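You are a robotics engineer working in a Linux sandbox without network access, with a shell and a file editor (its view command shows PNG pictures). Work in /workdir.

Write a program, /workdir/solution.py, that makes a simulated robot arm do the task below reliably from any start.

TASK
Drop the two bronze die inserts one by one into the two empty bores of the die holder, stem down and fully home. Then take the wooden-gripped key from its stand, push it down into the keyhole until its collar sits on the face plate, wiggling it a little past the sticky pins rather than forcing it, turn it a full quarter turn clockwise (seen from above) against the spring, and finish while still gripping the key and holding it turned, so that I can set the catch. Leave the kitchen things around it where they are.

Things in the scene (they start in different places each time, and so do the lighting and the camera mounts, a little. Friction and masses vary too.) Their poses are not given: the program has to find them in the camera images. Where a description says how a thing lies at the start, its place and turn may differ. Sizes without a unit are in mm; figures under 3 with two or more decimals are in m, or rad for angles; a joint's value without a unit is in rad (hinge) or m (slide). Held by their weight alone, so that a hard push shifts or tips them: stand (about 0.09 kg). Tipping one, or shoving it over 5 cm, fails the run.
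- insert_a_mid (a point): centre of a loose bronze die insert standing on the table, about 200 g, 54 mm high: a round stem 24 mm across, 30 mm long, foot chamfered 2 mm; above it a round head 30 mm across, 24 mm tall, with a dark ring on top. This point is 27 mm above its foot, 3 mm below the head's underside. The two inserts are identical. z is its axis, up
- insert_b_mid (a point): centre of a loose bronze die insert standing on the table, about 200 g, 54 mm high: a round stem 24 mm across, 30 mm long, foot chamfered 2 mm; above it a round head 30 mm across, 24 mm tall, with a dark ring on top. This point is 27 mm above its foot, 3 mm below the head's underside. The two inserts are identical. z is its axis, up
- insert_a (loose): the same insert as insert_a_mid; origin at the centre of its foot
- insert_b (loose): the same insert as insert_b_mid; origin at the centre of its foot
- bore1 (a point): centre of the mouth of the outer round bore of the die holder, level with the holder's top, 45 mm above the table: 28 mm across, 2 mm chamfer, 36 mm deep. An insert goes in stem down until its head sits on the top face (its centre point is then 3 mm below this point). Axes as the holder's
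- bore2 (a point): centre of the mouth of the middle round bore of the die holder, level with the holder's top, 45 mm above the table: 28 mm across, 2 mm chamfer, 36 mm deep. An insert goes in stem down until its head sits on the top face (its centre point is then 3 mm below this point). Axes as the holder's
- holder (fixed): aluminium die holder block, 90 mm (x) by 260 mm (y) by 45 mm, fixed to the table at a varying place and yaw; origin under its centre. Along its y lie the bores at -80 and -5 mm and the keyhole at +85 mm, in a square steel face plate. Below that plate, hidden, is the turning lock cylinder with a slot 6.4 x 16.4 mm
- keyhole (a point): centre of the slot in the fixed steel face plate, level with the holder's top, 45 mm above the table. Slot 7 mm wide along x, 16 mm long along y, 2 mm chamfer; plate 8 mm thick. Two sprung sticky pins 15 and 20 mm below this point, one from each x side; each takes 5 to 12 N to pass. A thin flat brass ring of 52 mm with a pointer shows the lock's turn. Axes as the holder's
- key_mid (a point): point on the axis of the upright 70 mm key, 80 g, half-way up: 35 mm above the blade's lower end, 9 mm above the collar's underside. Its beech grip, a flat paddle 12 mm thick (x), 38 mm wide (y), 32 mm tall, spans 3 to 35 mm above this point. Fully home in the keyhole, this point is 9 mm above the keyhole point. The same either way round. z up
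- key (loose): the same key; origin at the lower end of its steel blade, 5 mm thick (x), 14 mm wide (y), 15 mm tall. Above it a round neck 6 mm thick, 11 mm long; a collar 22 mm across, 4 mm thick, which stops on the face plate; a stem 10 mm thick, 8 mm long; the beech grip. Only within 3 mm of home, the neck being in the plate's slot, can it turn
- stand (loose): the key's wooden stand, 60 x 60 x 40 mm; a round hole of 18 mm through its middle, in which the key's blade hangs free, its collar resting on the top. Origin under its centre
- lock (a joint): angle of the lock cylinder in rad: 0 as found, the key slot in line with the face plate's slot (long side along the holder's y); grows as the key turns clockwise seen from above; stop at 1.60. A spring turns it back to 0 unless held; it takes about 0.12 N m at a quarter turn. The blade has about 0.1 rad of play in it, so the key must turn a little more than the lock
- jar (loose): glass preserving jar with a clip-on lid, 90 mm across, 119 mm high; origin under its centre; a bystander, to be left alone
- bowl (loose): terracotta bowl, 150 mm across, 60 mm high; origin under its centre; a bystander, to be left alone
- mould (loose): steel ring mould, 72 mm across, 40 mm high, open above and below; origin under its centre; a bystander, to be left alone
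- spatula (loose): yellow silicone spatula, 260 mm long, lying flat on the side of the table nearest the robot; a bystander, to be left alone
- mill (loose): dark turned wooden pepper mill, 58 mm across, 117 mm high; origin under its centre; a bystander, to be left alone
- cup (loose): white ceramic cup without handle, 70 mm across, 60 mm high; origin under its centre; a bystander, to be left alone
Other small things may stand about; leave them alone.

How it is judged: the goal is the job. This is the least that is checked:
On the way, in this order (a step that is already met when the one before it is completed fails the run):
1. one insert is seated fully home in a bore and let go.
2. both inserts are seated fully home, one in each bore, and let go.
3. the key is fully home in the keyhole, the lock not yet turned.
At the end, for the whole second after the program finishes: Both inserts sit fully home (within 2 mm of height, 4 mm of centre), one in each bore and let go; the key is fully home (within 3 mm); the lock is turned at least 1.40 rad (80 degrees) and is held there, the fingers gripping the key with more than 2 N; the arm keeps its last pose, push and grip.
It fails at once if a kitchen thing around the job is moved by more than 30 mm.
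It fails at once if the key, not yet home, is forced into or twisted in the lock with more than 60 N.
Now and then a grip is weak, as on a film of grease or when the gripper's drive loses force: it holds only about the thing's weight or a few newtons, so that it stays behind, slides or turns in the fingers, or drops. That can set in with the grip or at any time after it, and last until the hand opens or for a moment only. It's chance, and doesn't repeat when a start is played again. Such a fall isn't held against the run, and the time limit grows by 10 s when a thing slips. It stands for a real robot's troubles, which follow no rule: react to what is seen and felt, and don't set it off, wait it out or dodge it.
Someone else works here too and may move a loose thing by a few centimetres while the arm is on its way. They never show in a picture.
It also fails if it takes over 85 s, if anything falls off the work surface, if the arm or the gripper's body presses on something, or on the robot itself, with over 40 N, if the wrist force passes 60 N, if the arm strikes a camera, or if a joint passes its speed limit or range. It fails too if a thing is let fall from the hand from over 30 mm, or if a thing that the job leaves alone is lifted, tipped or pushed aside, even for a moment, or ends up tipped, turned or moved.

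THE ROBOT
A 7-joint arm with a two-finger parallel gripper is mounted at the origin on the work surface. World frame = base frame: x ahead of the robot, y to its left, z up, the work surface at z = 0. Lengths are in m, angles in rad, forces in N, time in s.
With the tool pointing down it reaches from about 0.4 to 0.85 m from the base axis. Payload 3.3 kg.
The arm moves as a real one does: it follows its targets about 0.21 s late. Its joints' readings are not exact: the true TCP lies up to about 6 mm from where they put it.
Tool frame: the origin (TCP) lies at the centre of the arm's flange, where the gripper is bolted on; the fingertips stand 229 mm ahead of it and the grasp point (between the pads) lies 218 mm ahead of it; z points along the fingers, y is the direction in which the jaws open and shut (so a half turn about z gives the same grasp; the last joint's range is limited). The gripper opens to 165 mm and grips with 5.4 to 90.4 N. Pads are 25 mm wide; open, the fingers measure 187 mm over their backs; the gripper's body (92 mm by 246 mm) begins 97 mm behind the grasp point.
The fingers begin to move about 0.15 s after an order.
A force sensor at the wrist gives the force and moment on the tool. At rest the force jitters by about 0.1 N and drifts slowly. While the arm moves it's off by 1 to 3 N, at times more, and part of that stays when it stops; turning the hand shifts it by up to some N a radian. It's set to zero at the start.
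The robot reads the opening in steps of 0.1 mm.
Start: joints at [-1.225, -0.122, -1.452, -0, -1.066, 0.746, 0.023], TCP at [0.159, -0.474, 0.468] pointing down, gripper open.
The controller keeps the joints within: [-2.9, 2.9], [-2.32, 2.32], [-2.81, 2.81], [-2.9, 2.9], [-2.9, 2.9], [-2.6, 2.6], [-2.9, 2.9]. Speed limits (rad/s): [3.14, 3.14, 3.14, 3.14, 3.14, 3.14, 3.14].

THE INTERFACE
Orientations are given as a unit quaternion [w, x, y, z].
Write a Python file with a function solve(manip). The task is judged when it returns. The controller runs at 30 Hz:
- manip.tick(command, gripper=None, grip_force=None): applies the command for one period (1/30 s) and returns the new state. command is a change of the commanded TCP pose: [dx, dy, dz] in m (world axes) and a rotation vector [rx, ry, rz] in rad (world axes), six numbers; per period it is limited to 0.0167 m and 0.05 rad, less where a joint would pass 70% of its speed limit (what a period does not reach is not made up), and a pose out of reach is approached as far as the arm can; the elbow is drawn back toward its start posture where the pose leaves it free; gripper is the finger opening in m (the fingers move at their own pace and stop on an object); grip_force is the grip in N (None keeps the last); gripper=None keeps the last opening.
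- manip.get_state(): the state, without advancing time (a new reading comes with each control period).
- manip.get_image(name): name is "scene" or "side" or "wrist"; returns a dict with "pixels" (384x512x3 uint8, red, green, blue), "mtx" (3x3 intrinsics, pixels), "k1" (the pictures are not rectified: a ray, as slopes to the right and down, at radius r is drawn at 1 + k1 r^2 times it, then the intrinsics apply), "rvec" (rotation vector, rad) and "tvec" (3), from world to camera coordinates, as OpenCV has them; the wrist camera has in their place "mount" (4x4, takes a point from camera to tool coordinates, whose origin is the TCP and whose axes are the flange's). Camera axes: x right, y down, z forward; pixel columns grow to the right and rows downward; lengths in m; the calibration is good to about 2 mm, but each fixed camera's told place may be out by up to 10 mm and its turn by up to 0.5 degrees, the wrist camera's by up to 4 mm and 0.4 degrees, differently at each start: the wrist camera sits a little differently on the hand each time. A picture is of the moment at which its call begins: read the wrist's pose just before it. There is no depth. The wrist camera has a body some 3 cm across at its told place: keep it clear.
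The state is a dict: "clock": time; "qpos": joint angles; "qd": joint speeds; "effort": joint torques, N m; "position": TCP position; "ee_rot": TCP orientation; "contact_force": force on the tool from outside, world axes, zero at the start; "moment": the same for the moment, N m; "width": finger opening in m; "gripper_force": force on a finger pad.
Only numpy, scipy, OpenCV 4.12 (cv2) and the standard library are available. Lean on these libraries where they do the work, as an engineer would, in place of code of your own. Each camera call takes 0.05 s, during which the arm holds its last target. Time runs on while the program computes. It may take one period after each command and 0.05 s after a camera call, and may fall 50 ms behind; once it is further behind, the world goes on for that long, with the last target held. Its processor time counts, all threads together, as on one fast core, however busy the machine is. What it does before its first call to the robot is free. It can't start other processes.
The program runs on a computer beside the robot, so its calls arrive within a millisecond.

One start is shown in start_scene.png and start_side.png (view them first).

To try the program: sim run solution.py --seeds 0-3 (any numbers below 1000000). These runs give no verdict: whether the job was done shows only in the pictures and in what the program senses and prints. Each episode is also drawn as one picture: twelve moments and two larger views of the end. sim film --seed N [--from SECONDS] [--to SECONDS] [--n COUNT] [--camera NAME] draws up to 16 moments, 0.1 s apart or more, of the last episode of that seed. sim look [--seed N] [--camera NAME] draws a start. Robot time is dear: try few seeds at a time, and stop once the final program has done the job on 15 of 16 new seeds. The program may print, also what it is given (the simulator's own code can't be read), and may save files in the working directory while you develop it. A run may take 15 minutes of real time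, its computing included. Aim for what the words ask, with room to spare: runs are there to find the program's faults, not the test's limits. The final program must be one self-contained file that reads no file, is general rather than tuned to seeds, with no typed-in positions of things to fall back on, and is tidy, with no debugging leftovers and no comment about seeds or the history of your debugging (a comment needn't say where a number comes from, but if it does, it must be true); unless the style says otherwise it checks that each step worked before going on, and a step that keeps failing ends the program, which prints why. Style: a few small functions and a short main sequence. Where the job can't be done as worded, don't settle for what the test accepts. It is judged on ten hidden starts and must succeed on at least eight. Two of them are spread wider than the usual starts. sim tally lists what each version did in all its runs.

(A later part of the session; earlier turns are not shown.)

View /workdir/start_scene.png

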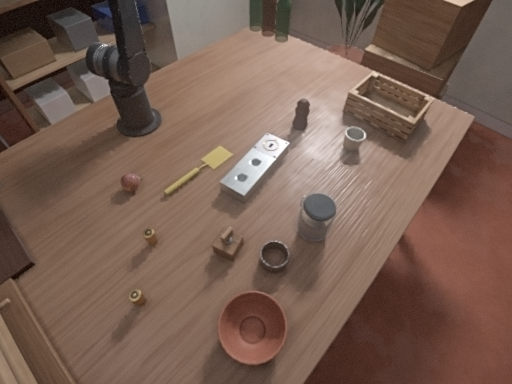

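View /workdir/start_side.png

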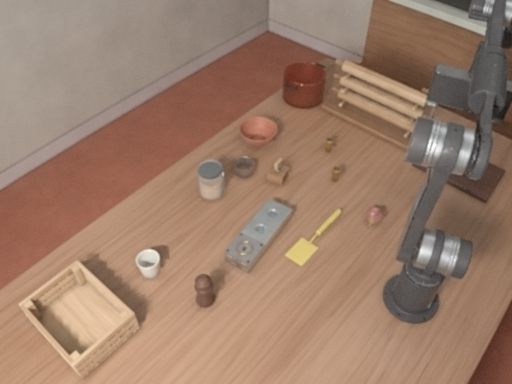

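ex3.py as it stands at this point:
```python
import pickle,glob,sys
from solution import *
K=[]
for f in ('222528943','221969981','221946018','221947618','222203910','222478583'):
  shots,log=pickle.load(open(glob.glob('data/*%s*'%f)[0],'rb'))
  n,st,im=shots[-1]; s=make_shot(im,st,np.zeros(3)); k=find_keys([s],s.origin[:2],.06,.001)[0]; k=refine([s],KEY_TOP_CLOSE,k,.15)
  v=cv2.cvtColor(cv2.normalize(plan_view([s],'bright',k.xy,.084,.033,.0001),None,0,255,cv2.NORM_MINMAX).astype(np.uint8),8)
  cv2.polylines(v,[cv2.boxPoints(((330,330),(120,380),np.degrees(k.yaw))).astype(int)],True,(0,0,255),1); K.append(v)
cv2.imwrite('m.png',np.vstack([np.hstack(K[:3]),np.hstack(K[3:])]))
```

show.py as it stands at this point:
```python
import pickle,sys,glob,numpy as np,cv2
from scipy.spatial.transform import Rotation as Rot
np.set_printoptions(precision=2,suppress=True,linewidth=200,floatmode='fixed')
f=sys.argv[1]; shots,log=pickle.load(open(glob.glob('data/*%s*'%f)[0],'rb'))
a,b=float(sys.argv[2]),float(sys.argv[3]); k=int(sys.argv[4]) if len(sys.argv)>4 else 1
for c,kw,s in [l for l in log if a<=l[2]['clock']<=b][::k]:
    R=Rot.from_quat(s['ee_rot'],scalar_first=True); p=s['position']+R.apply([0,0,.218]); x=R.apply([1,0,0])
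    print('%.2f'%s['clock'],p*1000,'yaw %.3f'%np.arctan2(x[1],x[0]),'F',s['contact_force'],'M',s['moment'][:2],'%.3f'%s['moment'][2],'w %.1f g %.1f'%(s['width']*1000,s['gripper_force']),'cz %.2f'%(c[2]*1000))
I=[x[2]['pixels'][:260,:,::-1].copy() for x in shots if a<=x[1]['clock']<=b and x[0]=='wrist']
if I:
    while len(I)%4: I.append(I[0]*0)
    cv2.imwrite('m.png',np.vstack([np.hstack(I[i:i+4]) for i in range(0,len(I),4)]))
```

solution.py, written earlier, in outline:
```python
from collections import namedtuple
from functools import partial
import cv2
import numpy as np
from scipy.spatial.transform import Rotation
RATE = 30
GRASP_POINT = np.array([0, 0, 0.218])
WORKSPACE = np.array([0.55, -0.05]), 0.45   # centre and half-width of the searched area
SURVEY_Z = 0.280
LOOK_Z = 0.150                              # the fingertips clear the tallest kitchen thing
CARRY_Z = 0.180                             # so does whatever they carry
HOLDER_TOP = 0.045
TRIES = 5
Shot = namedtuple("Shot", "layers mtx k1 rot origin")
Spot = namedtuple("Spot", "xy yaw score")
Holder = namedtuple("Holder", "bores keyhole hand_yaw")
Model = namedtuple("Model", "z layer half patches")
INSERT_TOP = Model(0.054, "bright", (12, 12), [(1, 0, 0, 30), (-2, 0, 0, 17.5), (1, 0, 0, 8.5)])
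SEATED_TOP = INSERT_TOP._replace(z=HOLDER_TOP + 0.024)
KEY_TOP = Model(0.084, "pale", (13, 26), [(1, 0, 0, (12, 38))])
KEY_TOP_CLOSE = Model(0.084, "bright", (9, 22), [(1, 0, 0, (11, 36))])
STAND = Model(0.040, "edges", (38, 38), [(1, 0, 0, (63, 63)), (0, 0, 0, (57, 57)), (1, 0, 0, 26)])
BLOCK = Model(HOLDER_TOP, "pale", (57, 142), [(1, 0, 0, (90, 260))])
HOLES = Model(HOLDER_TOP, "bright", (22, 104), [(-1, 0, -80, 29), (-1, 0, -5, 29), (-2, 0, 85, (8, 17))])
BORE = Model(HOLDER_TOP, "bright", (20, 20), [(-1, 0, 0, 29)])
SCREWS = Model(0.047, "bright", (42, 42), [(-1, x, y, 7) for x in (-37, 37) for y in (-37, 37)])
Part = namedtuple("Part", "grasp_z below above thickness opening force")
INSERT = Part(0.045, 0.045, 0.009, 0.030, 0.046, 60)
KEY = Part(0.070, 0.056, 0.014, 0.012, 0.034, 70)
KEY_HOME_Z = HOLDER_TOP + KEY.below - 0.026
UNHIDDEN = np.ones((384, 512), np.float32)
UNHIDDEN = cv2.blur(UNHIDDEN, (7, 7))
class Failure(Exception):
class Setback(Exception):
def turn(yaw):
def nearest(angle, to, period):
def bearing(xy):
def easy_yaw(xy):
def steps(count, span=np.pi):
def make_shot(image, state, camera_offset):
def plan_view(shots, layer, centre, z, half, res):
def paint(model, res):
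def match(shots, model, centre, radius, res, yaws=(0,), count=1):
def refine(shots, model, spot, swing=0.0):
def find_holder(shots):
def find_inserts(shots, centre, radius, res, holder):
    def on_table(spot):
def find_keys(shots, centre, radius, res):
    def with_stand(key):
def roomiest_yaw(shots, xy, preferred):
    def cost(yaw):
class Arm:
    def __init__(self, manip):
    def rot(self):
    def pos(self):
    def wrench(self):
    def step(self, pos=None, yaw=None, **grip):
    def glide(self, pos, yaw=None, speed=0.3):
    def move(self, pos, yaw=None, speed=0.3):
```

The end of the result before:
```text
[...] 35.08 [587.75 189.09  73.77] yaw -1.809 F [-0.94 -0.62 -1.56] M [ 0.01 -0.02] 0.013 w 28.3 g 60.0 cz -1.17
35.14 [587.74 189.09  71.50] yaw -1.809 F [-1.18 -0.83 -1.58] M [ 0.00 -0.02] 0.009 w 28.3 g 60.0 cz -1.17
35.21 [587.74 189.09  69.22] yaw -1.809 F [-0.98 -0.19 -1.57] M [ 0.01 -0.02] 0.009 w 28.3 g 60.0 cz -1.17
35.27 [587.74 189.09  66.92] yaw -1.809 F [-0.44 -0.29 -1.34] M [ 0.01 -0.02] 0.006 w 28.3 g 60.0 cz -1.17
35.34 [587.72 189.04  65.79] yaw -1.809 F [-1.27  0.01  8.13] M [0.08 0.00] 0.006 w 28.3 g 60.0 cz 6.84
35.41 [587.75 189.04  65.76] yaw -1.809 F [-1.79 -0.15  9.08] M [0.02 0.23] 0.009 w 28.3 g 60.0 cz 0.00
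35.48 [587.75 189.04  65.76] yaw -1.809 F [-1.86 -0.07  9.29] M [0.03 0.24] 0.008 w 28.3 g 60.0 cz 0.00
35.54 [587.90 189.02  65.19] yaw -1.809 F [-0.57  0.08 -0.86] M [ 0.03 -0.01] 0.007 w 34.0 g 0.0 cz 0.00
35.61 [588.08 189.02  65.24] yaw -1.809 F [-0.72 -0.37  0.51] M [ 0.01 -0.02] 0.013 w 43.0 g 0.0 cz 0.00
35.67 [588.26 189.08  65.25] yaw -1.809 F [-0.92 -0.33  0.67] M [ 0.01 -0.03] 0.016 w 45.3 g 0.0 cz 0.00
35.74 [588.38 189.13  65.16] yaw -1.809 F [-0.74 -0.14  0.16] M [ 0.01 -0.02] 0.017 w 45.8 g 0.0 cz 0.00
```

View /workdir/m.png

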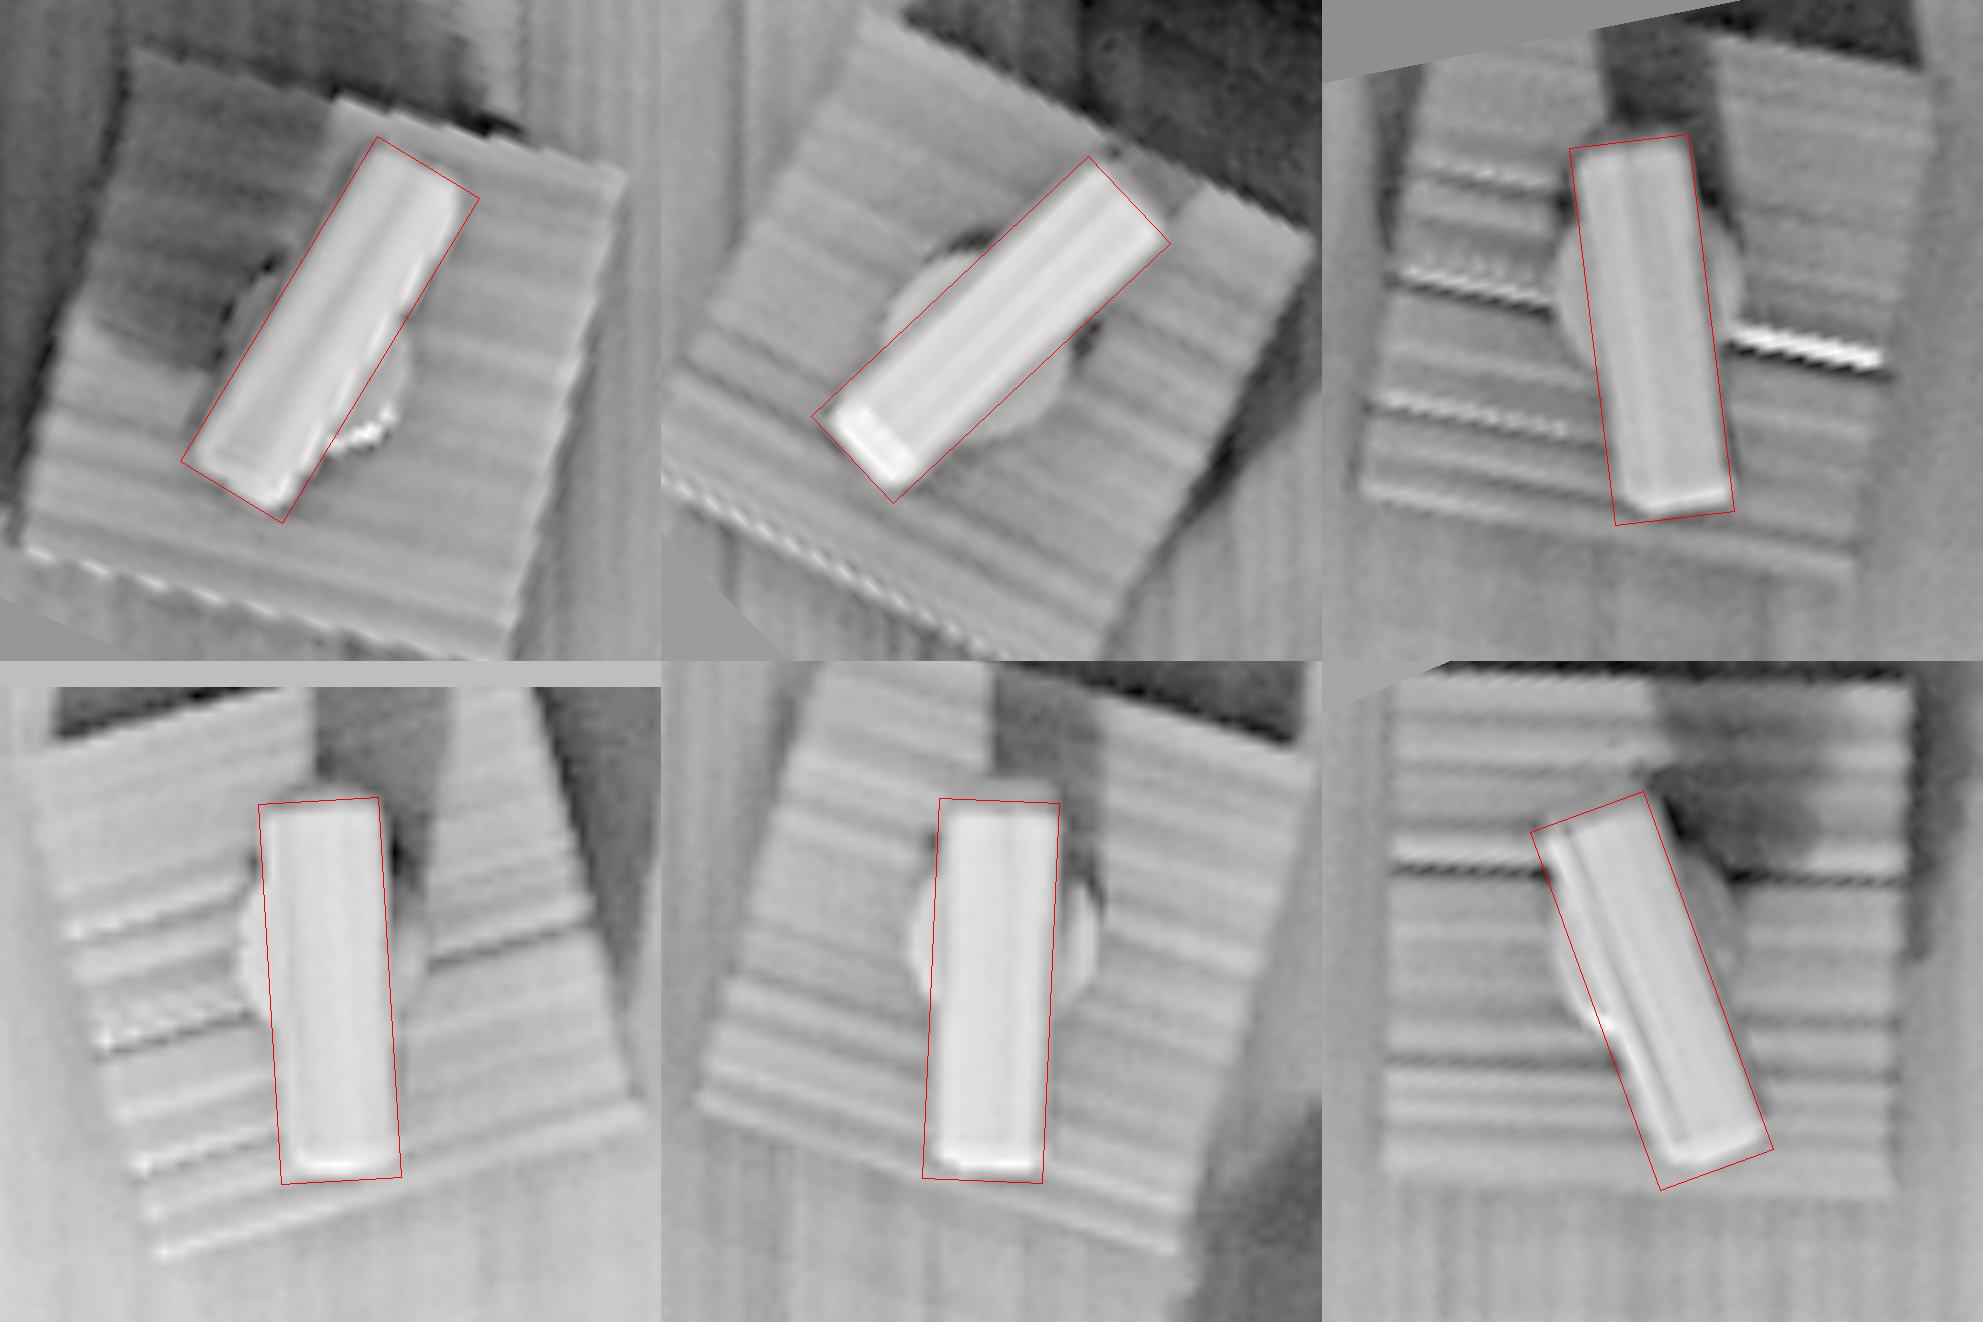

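```bash
cd /workdir; grep -o 'run_[0-9]*' runs.log | tail -12 > last; cat > ex3.py <<'E'
import pickle,glob,sys
from solution import *
np.set_printoptions(precision=2,suppress=True,linewidth=200)
COL=Model(.044,'red',(14,14),[(-1,0,0,22),(-.5,0,0,(14,60))])
COL2=Model(.044,'edges',(14,14),[(1,0,0,23.5),(0,0,0,20.5),(1,0,0,(15,60)),(0,0,0,(11,60))])
ST=Model(.040,'edges',(34,34),[(1,0,0,(61,61)),(0,0,0,(58,58))])
K=[]
for i,f in enumerate(open('last').read().split()):
  shots,log=pickle.load(open(glob.glob('data/*%s*'%f)[0],'rb'))
  n,st,im=shots[-1]; s=make_shot(im,st,np.zeros(3)); k0=find_keys([s],s.origin[:2],.06,.001)[0]; k=refine([s],KEY_TOP_CLOSE,k0,.15)
  hx=Rotation.from_quat(st['ee_rot'],scalar_first=True).apply([1,0,0]); T=turn(bearing(hx))
  st0=match([s],STAND,k.xy,.008,.0015,steps(15,np.pi/2))[0]
  o=[refine([s],COL,k),refine([s],COL2,k),refine([s],ST,st0,.075)]
  print(20+i,'%4.0f'%(np.degrees(bearing(hx))%360),*['%s %.2f |'%((q.xy-k.xy)@T*1000,q.score) for q in o],'%.2f %.2f'%(k0.score,st0.score))
  K.append(np.vstack([cv2.normalize(plan_view([s],l,k.xy,.044,.033,.0002),None,0,255,cv2.NORM_MINMAX).astype(np.uint8) for l in('red','bright')]))
cv2.imwrite('m.png',np.vstack([np.hstack(K[:6]),np.hstack(K[6:])]))
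E
python3 ex3.py; python3 show.py 222559081 15.2 20 3 | cut -c1-150 ; python3 ex3.py >/dev/null
```

View /workdir/m.png

```text
20  259 [0.96 0.57] 0.31 | [0.96 0.57] 0.42 | [5.04 0.48] 0.04 | 0.09 0.17
21  270 [1.01 0.47] 0.37 | [1.01 0.22] 0.44 | [1.64 0.92] 0.29 | 0.17 0.30
22  135 [-2.26  0.19] 0.44 | [-3.26  0.17] 0.53 | [-2.63 -0.01] 0.33 | 0.23 0.30
23  270 [1.03 0.44] 0.30 | [1.03 0.44] 0.39 | [1.86 0.85] 0.25 | 0.11 0.25
24  270 [0.74 0.28] 0.39 | [0.5  0.02] 0.50 | [1.27 0.99] 0.32 | 0.19 0.32
25  259 [ 0.47 -0.53] 0.29 | [ 0.67 -1.29] 0.54 | [ 5.47 -0.89] 0.19 | 0.24 0.36
26  281 [ 1.25 -0.25] 0.29 | [ 0.75 -0.5 ] 0.57 | [ 6.37 -2.23] 0.08 | 0.21 0.36
27  248 [0.96 1.91] 0.39 | [0.93 1.66] 0.56 | [1.8 1.7] 0.35 | 0.24 0.38
28  248 [0.45 1.02] 0.43 | [0.23 0.51] 0.42 | [1.02 1.5 ] 0.27 | 0.15 0.24
29  270 [1.   0.25] 0.37 | [ 2.25 -0.  ] 0.54 | [1.16 0.44] 0.23 | 0.16 0.28
30  113 [-1.41  1.06] 0.41 | [-1.45  1.31] 0.66 | [-2.18  0.65] 0.39 | 0.32 0.45
31  259 [0.81 0.95] 0.34 | [0.81 0.95] 0.45 | [1.82 0.7 ] 0.30 | 0.17 0.30
15.22 [ 570.83 -155.13   46.25] yaw -1.581 F [-1.83 -1.21 -0.31] M [-0.01  0.01] 0.022 w 46.0 g 0.0 cz 0.00
15.32 [ 570.93 -155.15   45.63] yaw -1.581 F [-1.39 -1.14  0.40] M [-0.02  0.01] 0.014 w 46.0 g 0.0 cz 0.00
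15.43 [ 570.96 -155.15   45.36] yaw -1.581 F [-1.33 -1.12  0.00] M [-0.01  0.01] 0.020 w 45.0 g 0.0 cz 0.00
15.53 [ 570.90 -155.14   45.24] yaw -1.581 F [-1.39 -0.84 -0.40] M [-0.01  0.05] 0.016 w 28.5 g 60.1 cz 0.00
15.62 [ 570.89 -155.14   45.24] yaw -1.581 F [-1.70 -1.08  0.52] M [-0.02  0.02] 0.018 w 28.4 g 60.0 cz 0.29
15.72 [ 570.89 -155.14   45.24] yaw -1.581 F [-1.62 -1.07  0.28] M [-0.02  0.03] 0.021 w 28.4 g 60.0 cz 1.87
15.82 [ 570.88 -155.13   45.25] yaw -1.581 F [-0.71 -1.43 -0.73] M [-0.08 -0.25] 0.016 w 28.4 g 60.0 cz 3.17
15.93 [ 568.26 -154.48   47.39] yaw -1.581 F [-2.29 -1.57 -4.11] M [-0.01  0.02] 0.014 w 28.4 g 60.0 cz 4.18
16.02 [ 567.18 -154.21   55.89] yaw -1.581 F [-2.16 -0.36 -3.02] M [-0.01  0.05] 0.016 w 28.4 g 60.0 cz 4.90
16.12 [ 570.00 -154.92   68.50] yaw -1.581 F [-1.13 -0.88 -2.82] M [-0.01  0.01] 0.019 w 28.4 g 60.0 cz 5.33
16.23 [ 571.60 -155.32   83.23] yaw -1.581 F [-0.98 -0.97 -2.44] M [-0.03 -0.00] 0.021 w 28.4 g 60.0 cz 5.47
16.32 [ 571.45 -155.29   98.75] yaw -1.581 F [-1.94 -0.66 -3.16] M [-0.01  0.02] 0.013 w 28.4 g 60.0 cz 5.33
16.43 [ 571.54 -155.31  114.74] yaw -1.581 F [-1.65 -0.63 -2.36] M [-0.01  0.01] 0.016 w 28.4 g 60.0 cz 4.90
16.52 [ 571.55 -155.31  130.42] yaw -1.581 F [-1.05 -0.78 -2.23] M [-0.01  0.01] 0.019 w 28.4 g 60.0 cz 4.18
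16.62 [ 571.50 -155.30  145.01] yaw -1.581 F [-1.26 -1.07 -2.23] M [-0.02  0.01] 0.014 w 28.4 g 60.0 cz 3.17
16.73 [ 571.42 -155.28  157.71] yaw -1.581 F [-0.73 -1.38 -2.01] M [-0.01  0.01] 0.014 w 28.4 g 60.0 cz 1.87
16.82 [ 571.32 -155.26  167.69] yaw -1.581 F [-0.80 -1.24 -1.18] M [-0.01  0.01] 0.014 w 28.4 g 60.0 cz 0.29
16.93 [ 571.18 -155.20  174.16] yaw -1.581 F [-1.90 -1.18 -1.76] M [-0.04 -0.01] 0.024 w 28.4 g 60.0 cz 0.00
17.02 [ 570.09 -154.65  177.25] yaw -1.586 F [-2.23 -3.92 -3.63] M [-0.34  0.07] 0.021 w 28.4 g 60.0 cz 0.00
17.12 [ 570.86 -143.18  180.41] yaw -1.588 F [-0.48 -4.49 -2.21] M [-0.33 -0.06] 0.022 w 28.4 g 60.0 cz 0.00
17.23 [ 570.81 -119.75  181.38] yaw -1.586 F [-2.40 -2.69 -3.22] M [-0.22  0.02] 0.021 w 28.4 g 60.0 cz 0.00
17.32 [570.54 -89.00 181.72] yaw -1.585 F [-0.87 -2.38 -2.36] M [-0.16  0.01] 0.022 w 28.4 g 60.0 cz 0.00
17.43 [570.17 -51.81 181.93] yaw -1.584 F [-0.85 -1.65 -1.65] M [-0.09  0.01] 0.012 w 28.4 g 60.0 cz 0.00
17.52 [569.49 -11.23 182.05] yaw -1.583 F [-0.49 -0.08 -3.53] M [-0.02  0.01] 0.018 w 28.4 g 60.0 cz 0.00
17.62 [568.37  29.86 182.06] yaw -1.581 F [-2.37 -1.44 -1.13] M [-0.01 -0.10] 0.013 w 28.4 g 60.0 cz 0.00
17.73 [565.26  68.89 181.59] yaw -1.574 F [-1.69  0.42 -2.79] M [0.17 0.01] 0.021 w 28.4 g 60.0 cz -0.00
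17.82 [562.88  98.94 181.23] yaw -1.573 F [-1.41  0.75 -1.37] M [0.20 0.03] 0.016 w 28.4 g 60.0 cz 0.00
17.93 [561.60 119.38 181.13] yaw -1.573 F [-1.42  0.67 -1.57] M [0.23 0.05] 0.017 w 28.4 g 60.0 cz -4.26
18.02 [561.09 129.49 178.76] yaw -1.573 F [-2.41  0.05 -1.07] M [0.10 0.05] 0.020 w 28.4 g 60.0 cz -6.94
18.12 [562.48 133.77 169.44] yaw -1.575 F [-1.37 -1.45 -1.95] M [0.04 0.03] 0.013 w 28.4 g 60.0 cz -6.94
18.23 [563.72 135.14 152.39] yaw -1.577 F [-0.90  0.16 -2.32] M [ 0.02 -0.04] 0.018 w 28.4 g 60.0 cz -4.26
18.32 [562.35 135.10 134.23] yaw -1.578 F [-1.67 -1.20 -4.39] M [-0.01  0.01] 0.019 w 28.4 g 60.0 cz -0.00
18.43 [561.53 135.03 121.81] yaw -1.579 F [-1.86 -0.95 -4.38] M [-0.01  0.03] 0.026 w 28.4 g 60.0 cz -0.00
18.52 [561.79 135.17 116.18] yaw -1.579 F [-1.20 -1.19 -2.93] M [-0.01  0.02] 0.015 w 28.4 g 60.0 cz -0.00
18.62 [562.25 135.41 114.03] yaw -1.579 F [-1.01 -1.18 -2.68] M [-0.01  0.00] 0.019 w 28.4 g 60.0 cz -0.00
18.73 [562.36 135.59 113.13] yaw -1.579 F [-1.16 -0.96 -2.06] M [-0.01  0.01] 0.022 w 28.4 g 60.0 cz -0.73
18.82 [562.42 135.71 112.17] yaw -1.578 F [-1.87 -1.14 -2.10] M [-0.01  0.01] 0.021 w 28.4 g 60.0 cz -0.73
18.93 [562.38 135.78 110.59] yaw -1.578 F [-1.41 -1.14 -0.56] M [-0.01 -0.07] 0.026 w 28.4 g 60.4 cz -0.73
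19.02 [562.07 135.75 108.37] yaw -1.578 F [-1.45 -1.55 -2.57] M [-0.02  0.02] 0.019 w 28.2 g 60.0 cz -0.73
19.12 [562.09 135.77 106.23] yaw -1.578 F [-1.36 -1.61 -2.36] M [-0.01 -0.00] 0.020 w 28.2 g 60.0 cz -0.73
19.23 [562.06 135.77 104.04] yaw -1.578 F [-1.15 -1.67 -2.09] M [-0.00  0.00] 0.018 w 28.2 g 60.0 cz -0.73
19.32 [562.04 135.77 101.84] yaw -1.578 F [-1.21 -1.20 -2.21] M [0.00 0.02] 0.020 w 28.2 g 60.0 cz -0.73
19.43 [562.03 135.77  99.64] yaw -1.578 F [-1.46 -1.27 -2.71] M [-0.01  0.01] 0.030 w 28.2 g 60.0 cz -0.73
19.52 [562.04 135.77  97.44] yaw -1.578 F [-1.23 -1.14 -2.30] M [-0.01  0.02] 0.016 w 28.2 g 60.0 cz -0.73
19.62 [562.04 135.77  95.25] yaw -1.578 F [-1.23 -1.30 -2.59] M [-0.01  0.01] 0.019 w 28.2 g 60.0 cz -0.73
19.73 [562.04 135.77  93.05] yaw -1.578 F [-1.52 -1.42 -2.53] M [-0.01  0.01] 0.010 w 28.2 g 60.0 cz -0.73
19.82 [562.04 135.77  90.85] yaw -1.578 F [-1.03 -0.74 -3.00] M [-0.02  0.01] 0.013 w 28.2 g 60.0 cz -0.73
19.93 [562.04 135.77  88.65] yaw -1.578 F [-1.44 -1.18 -2.75] M [-0.01  0.01] 0.018 w 28.2 g 60.0 cz -0.73
```

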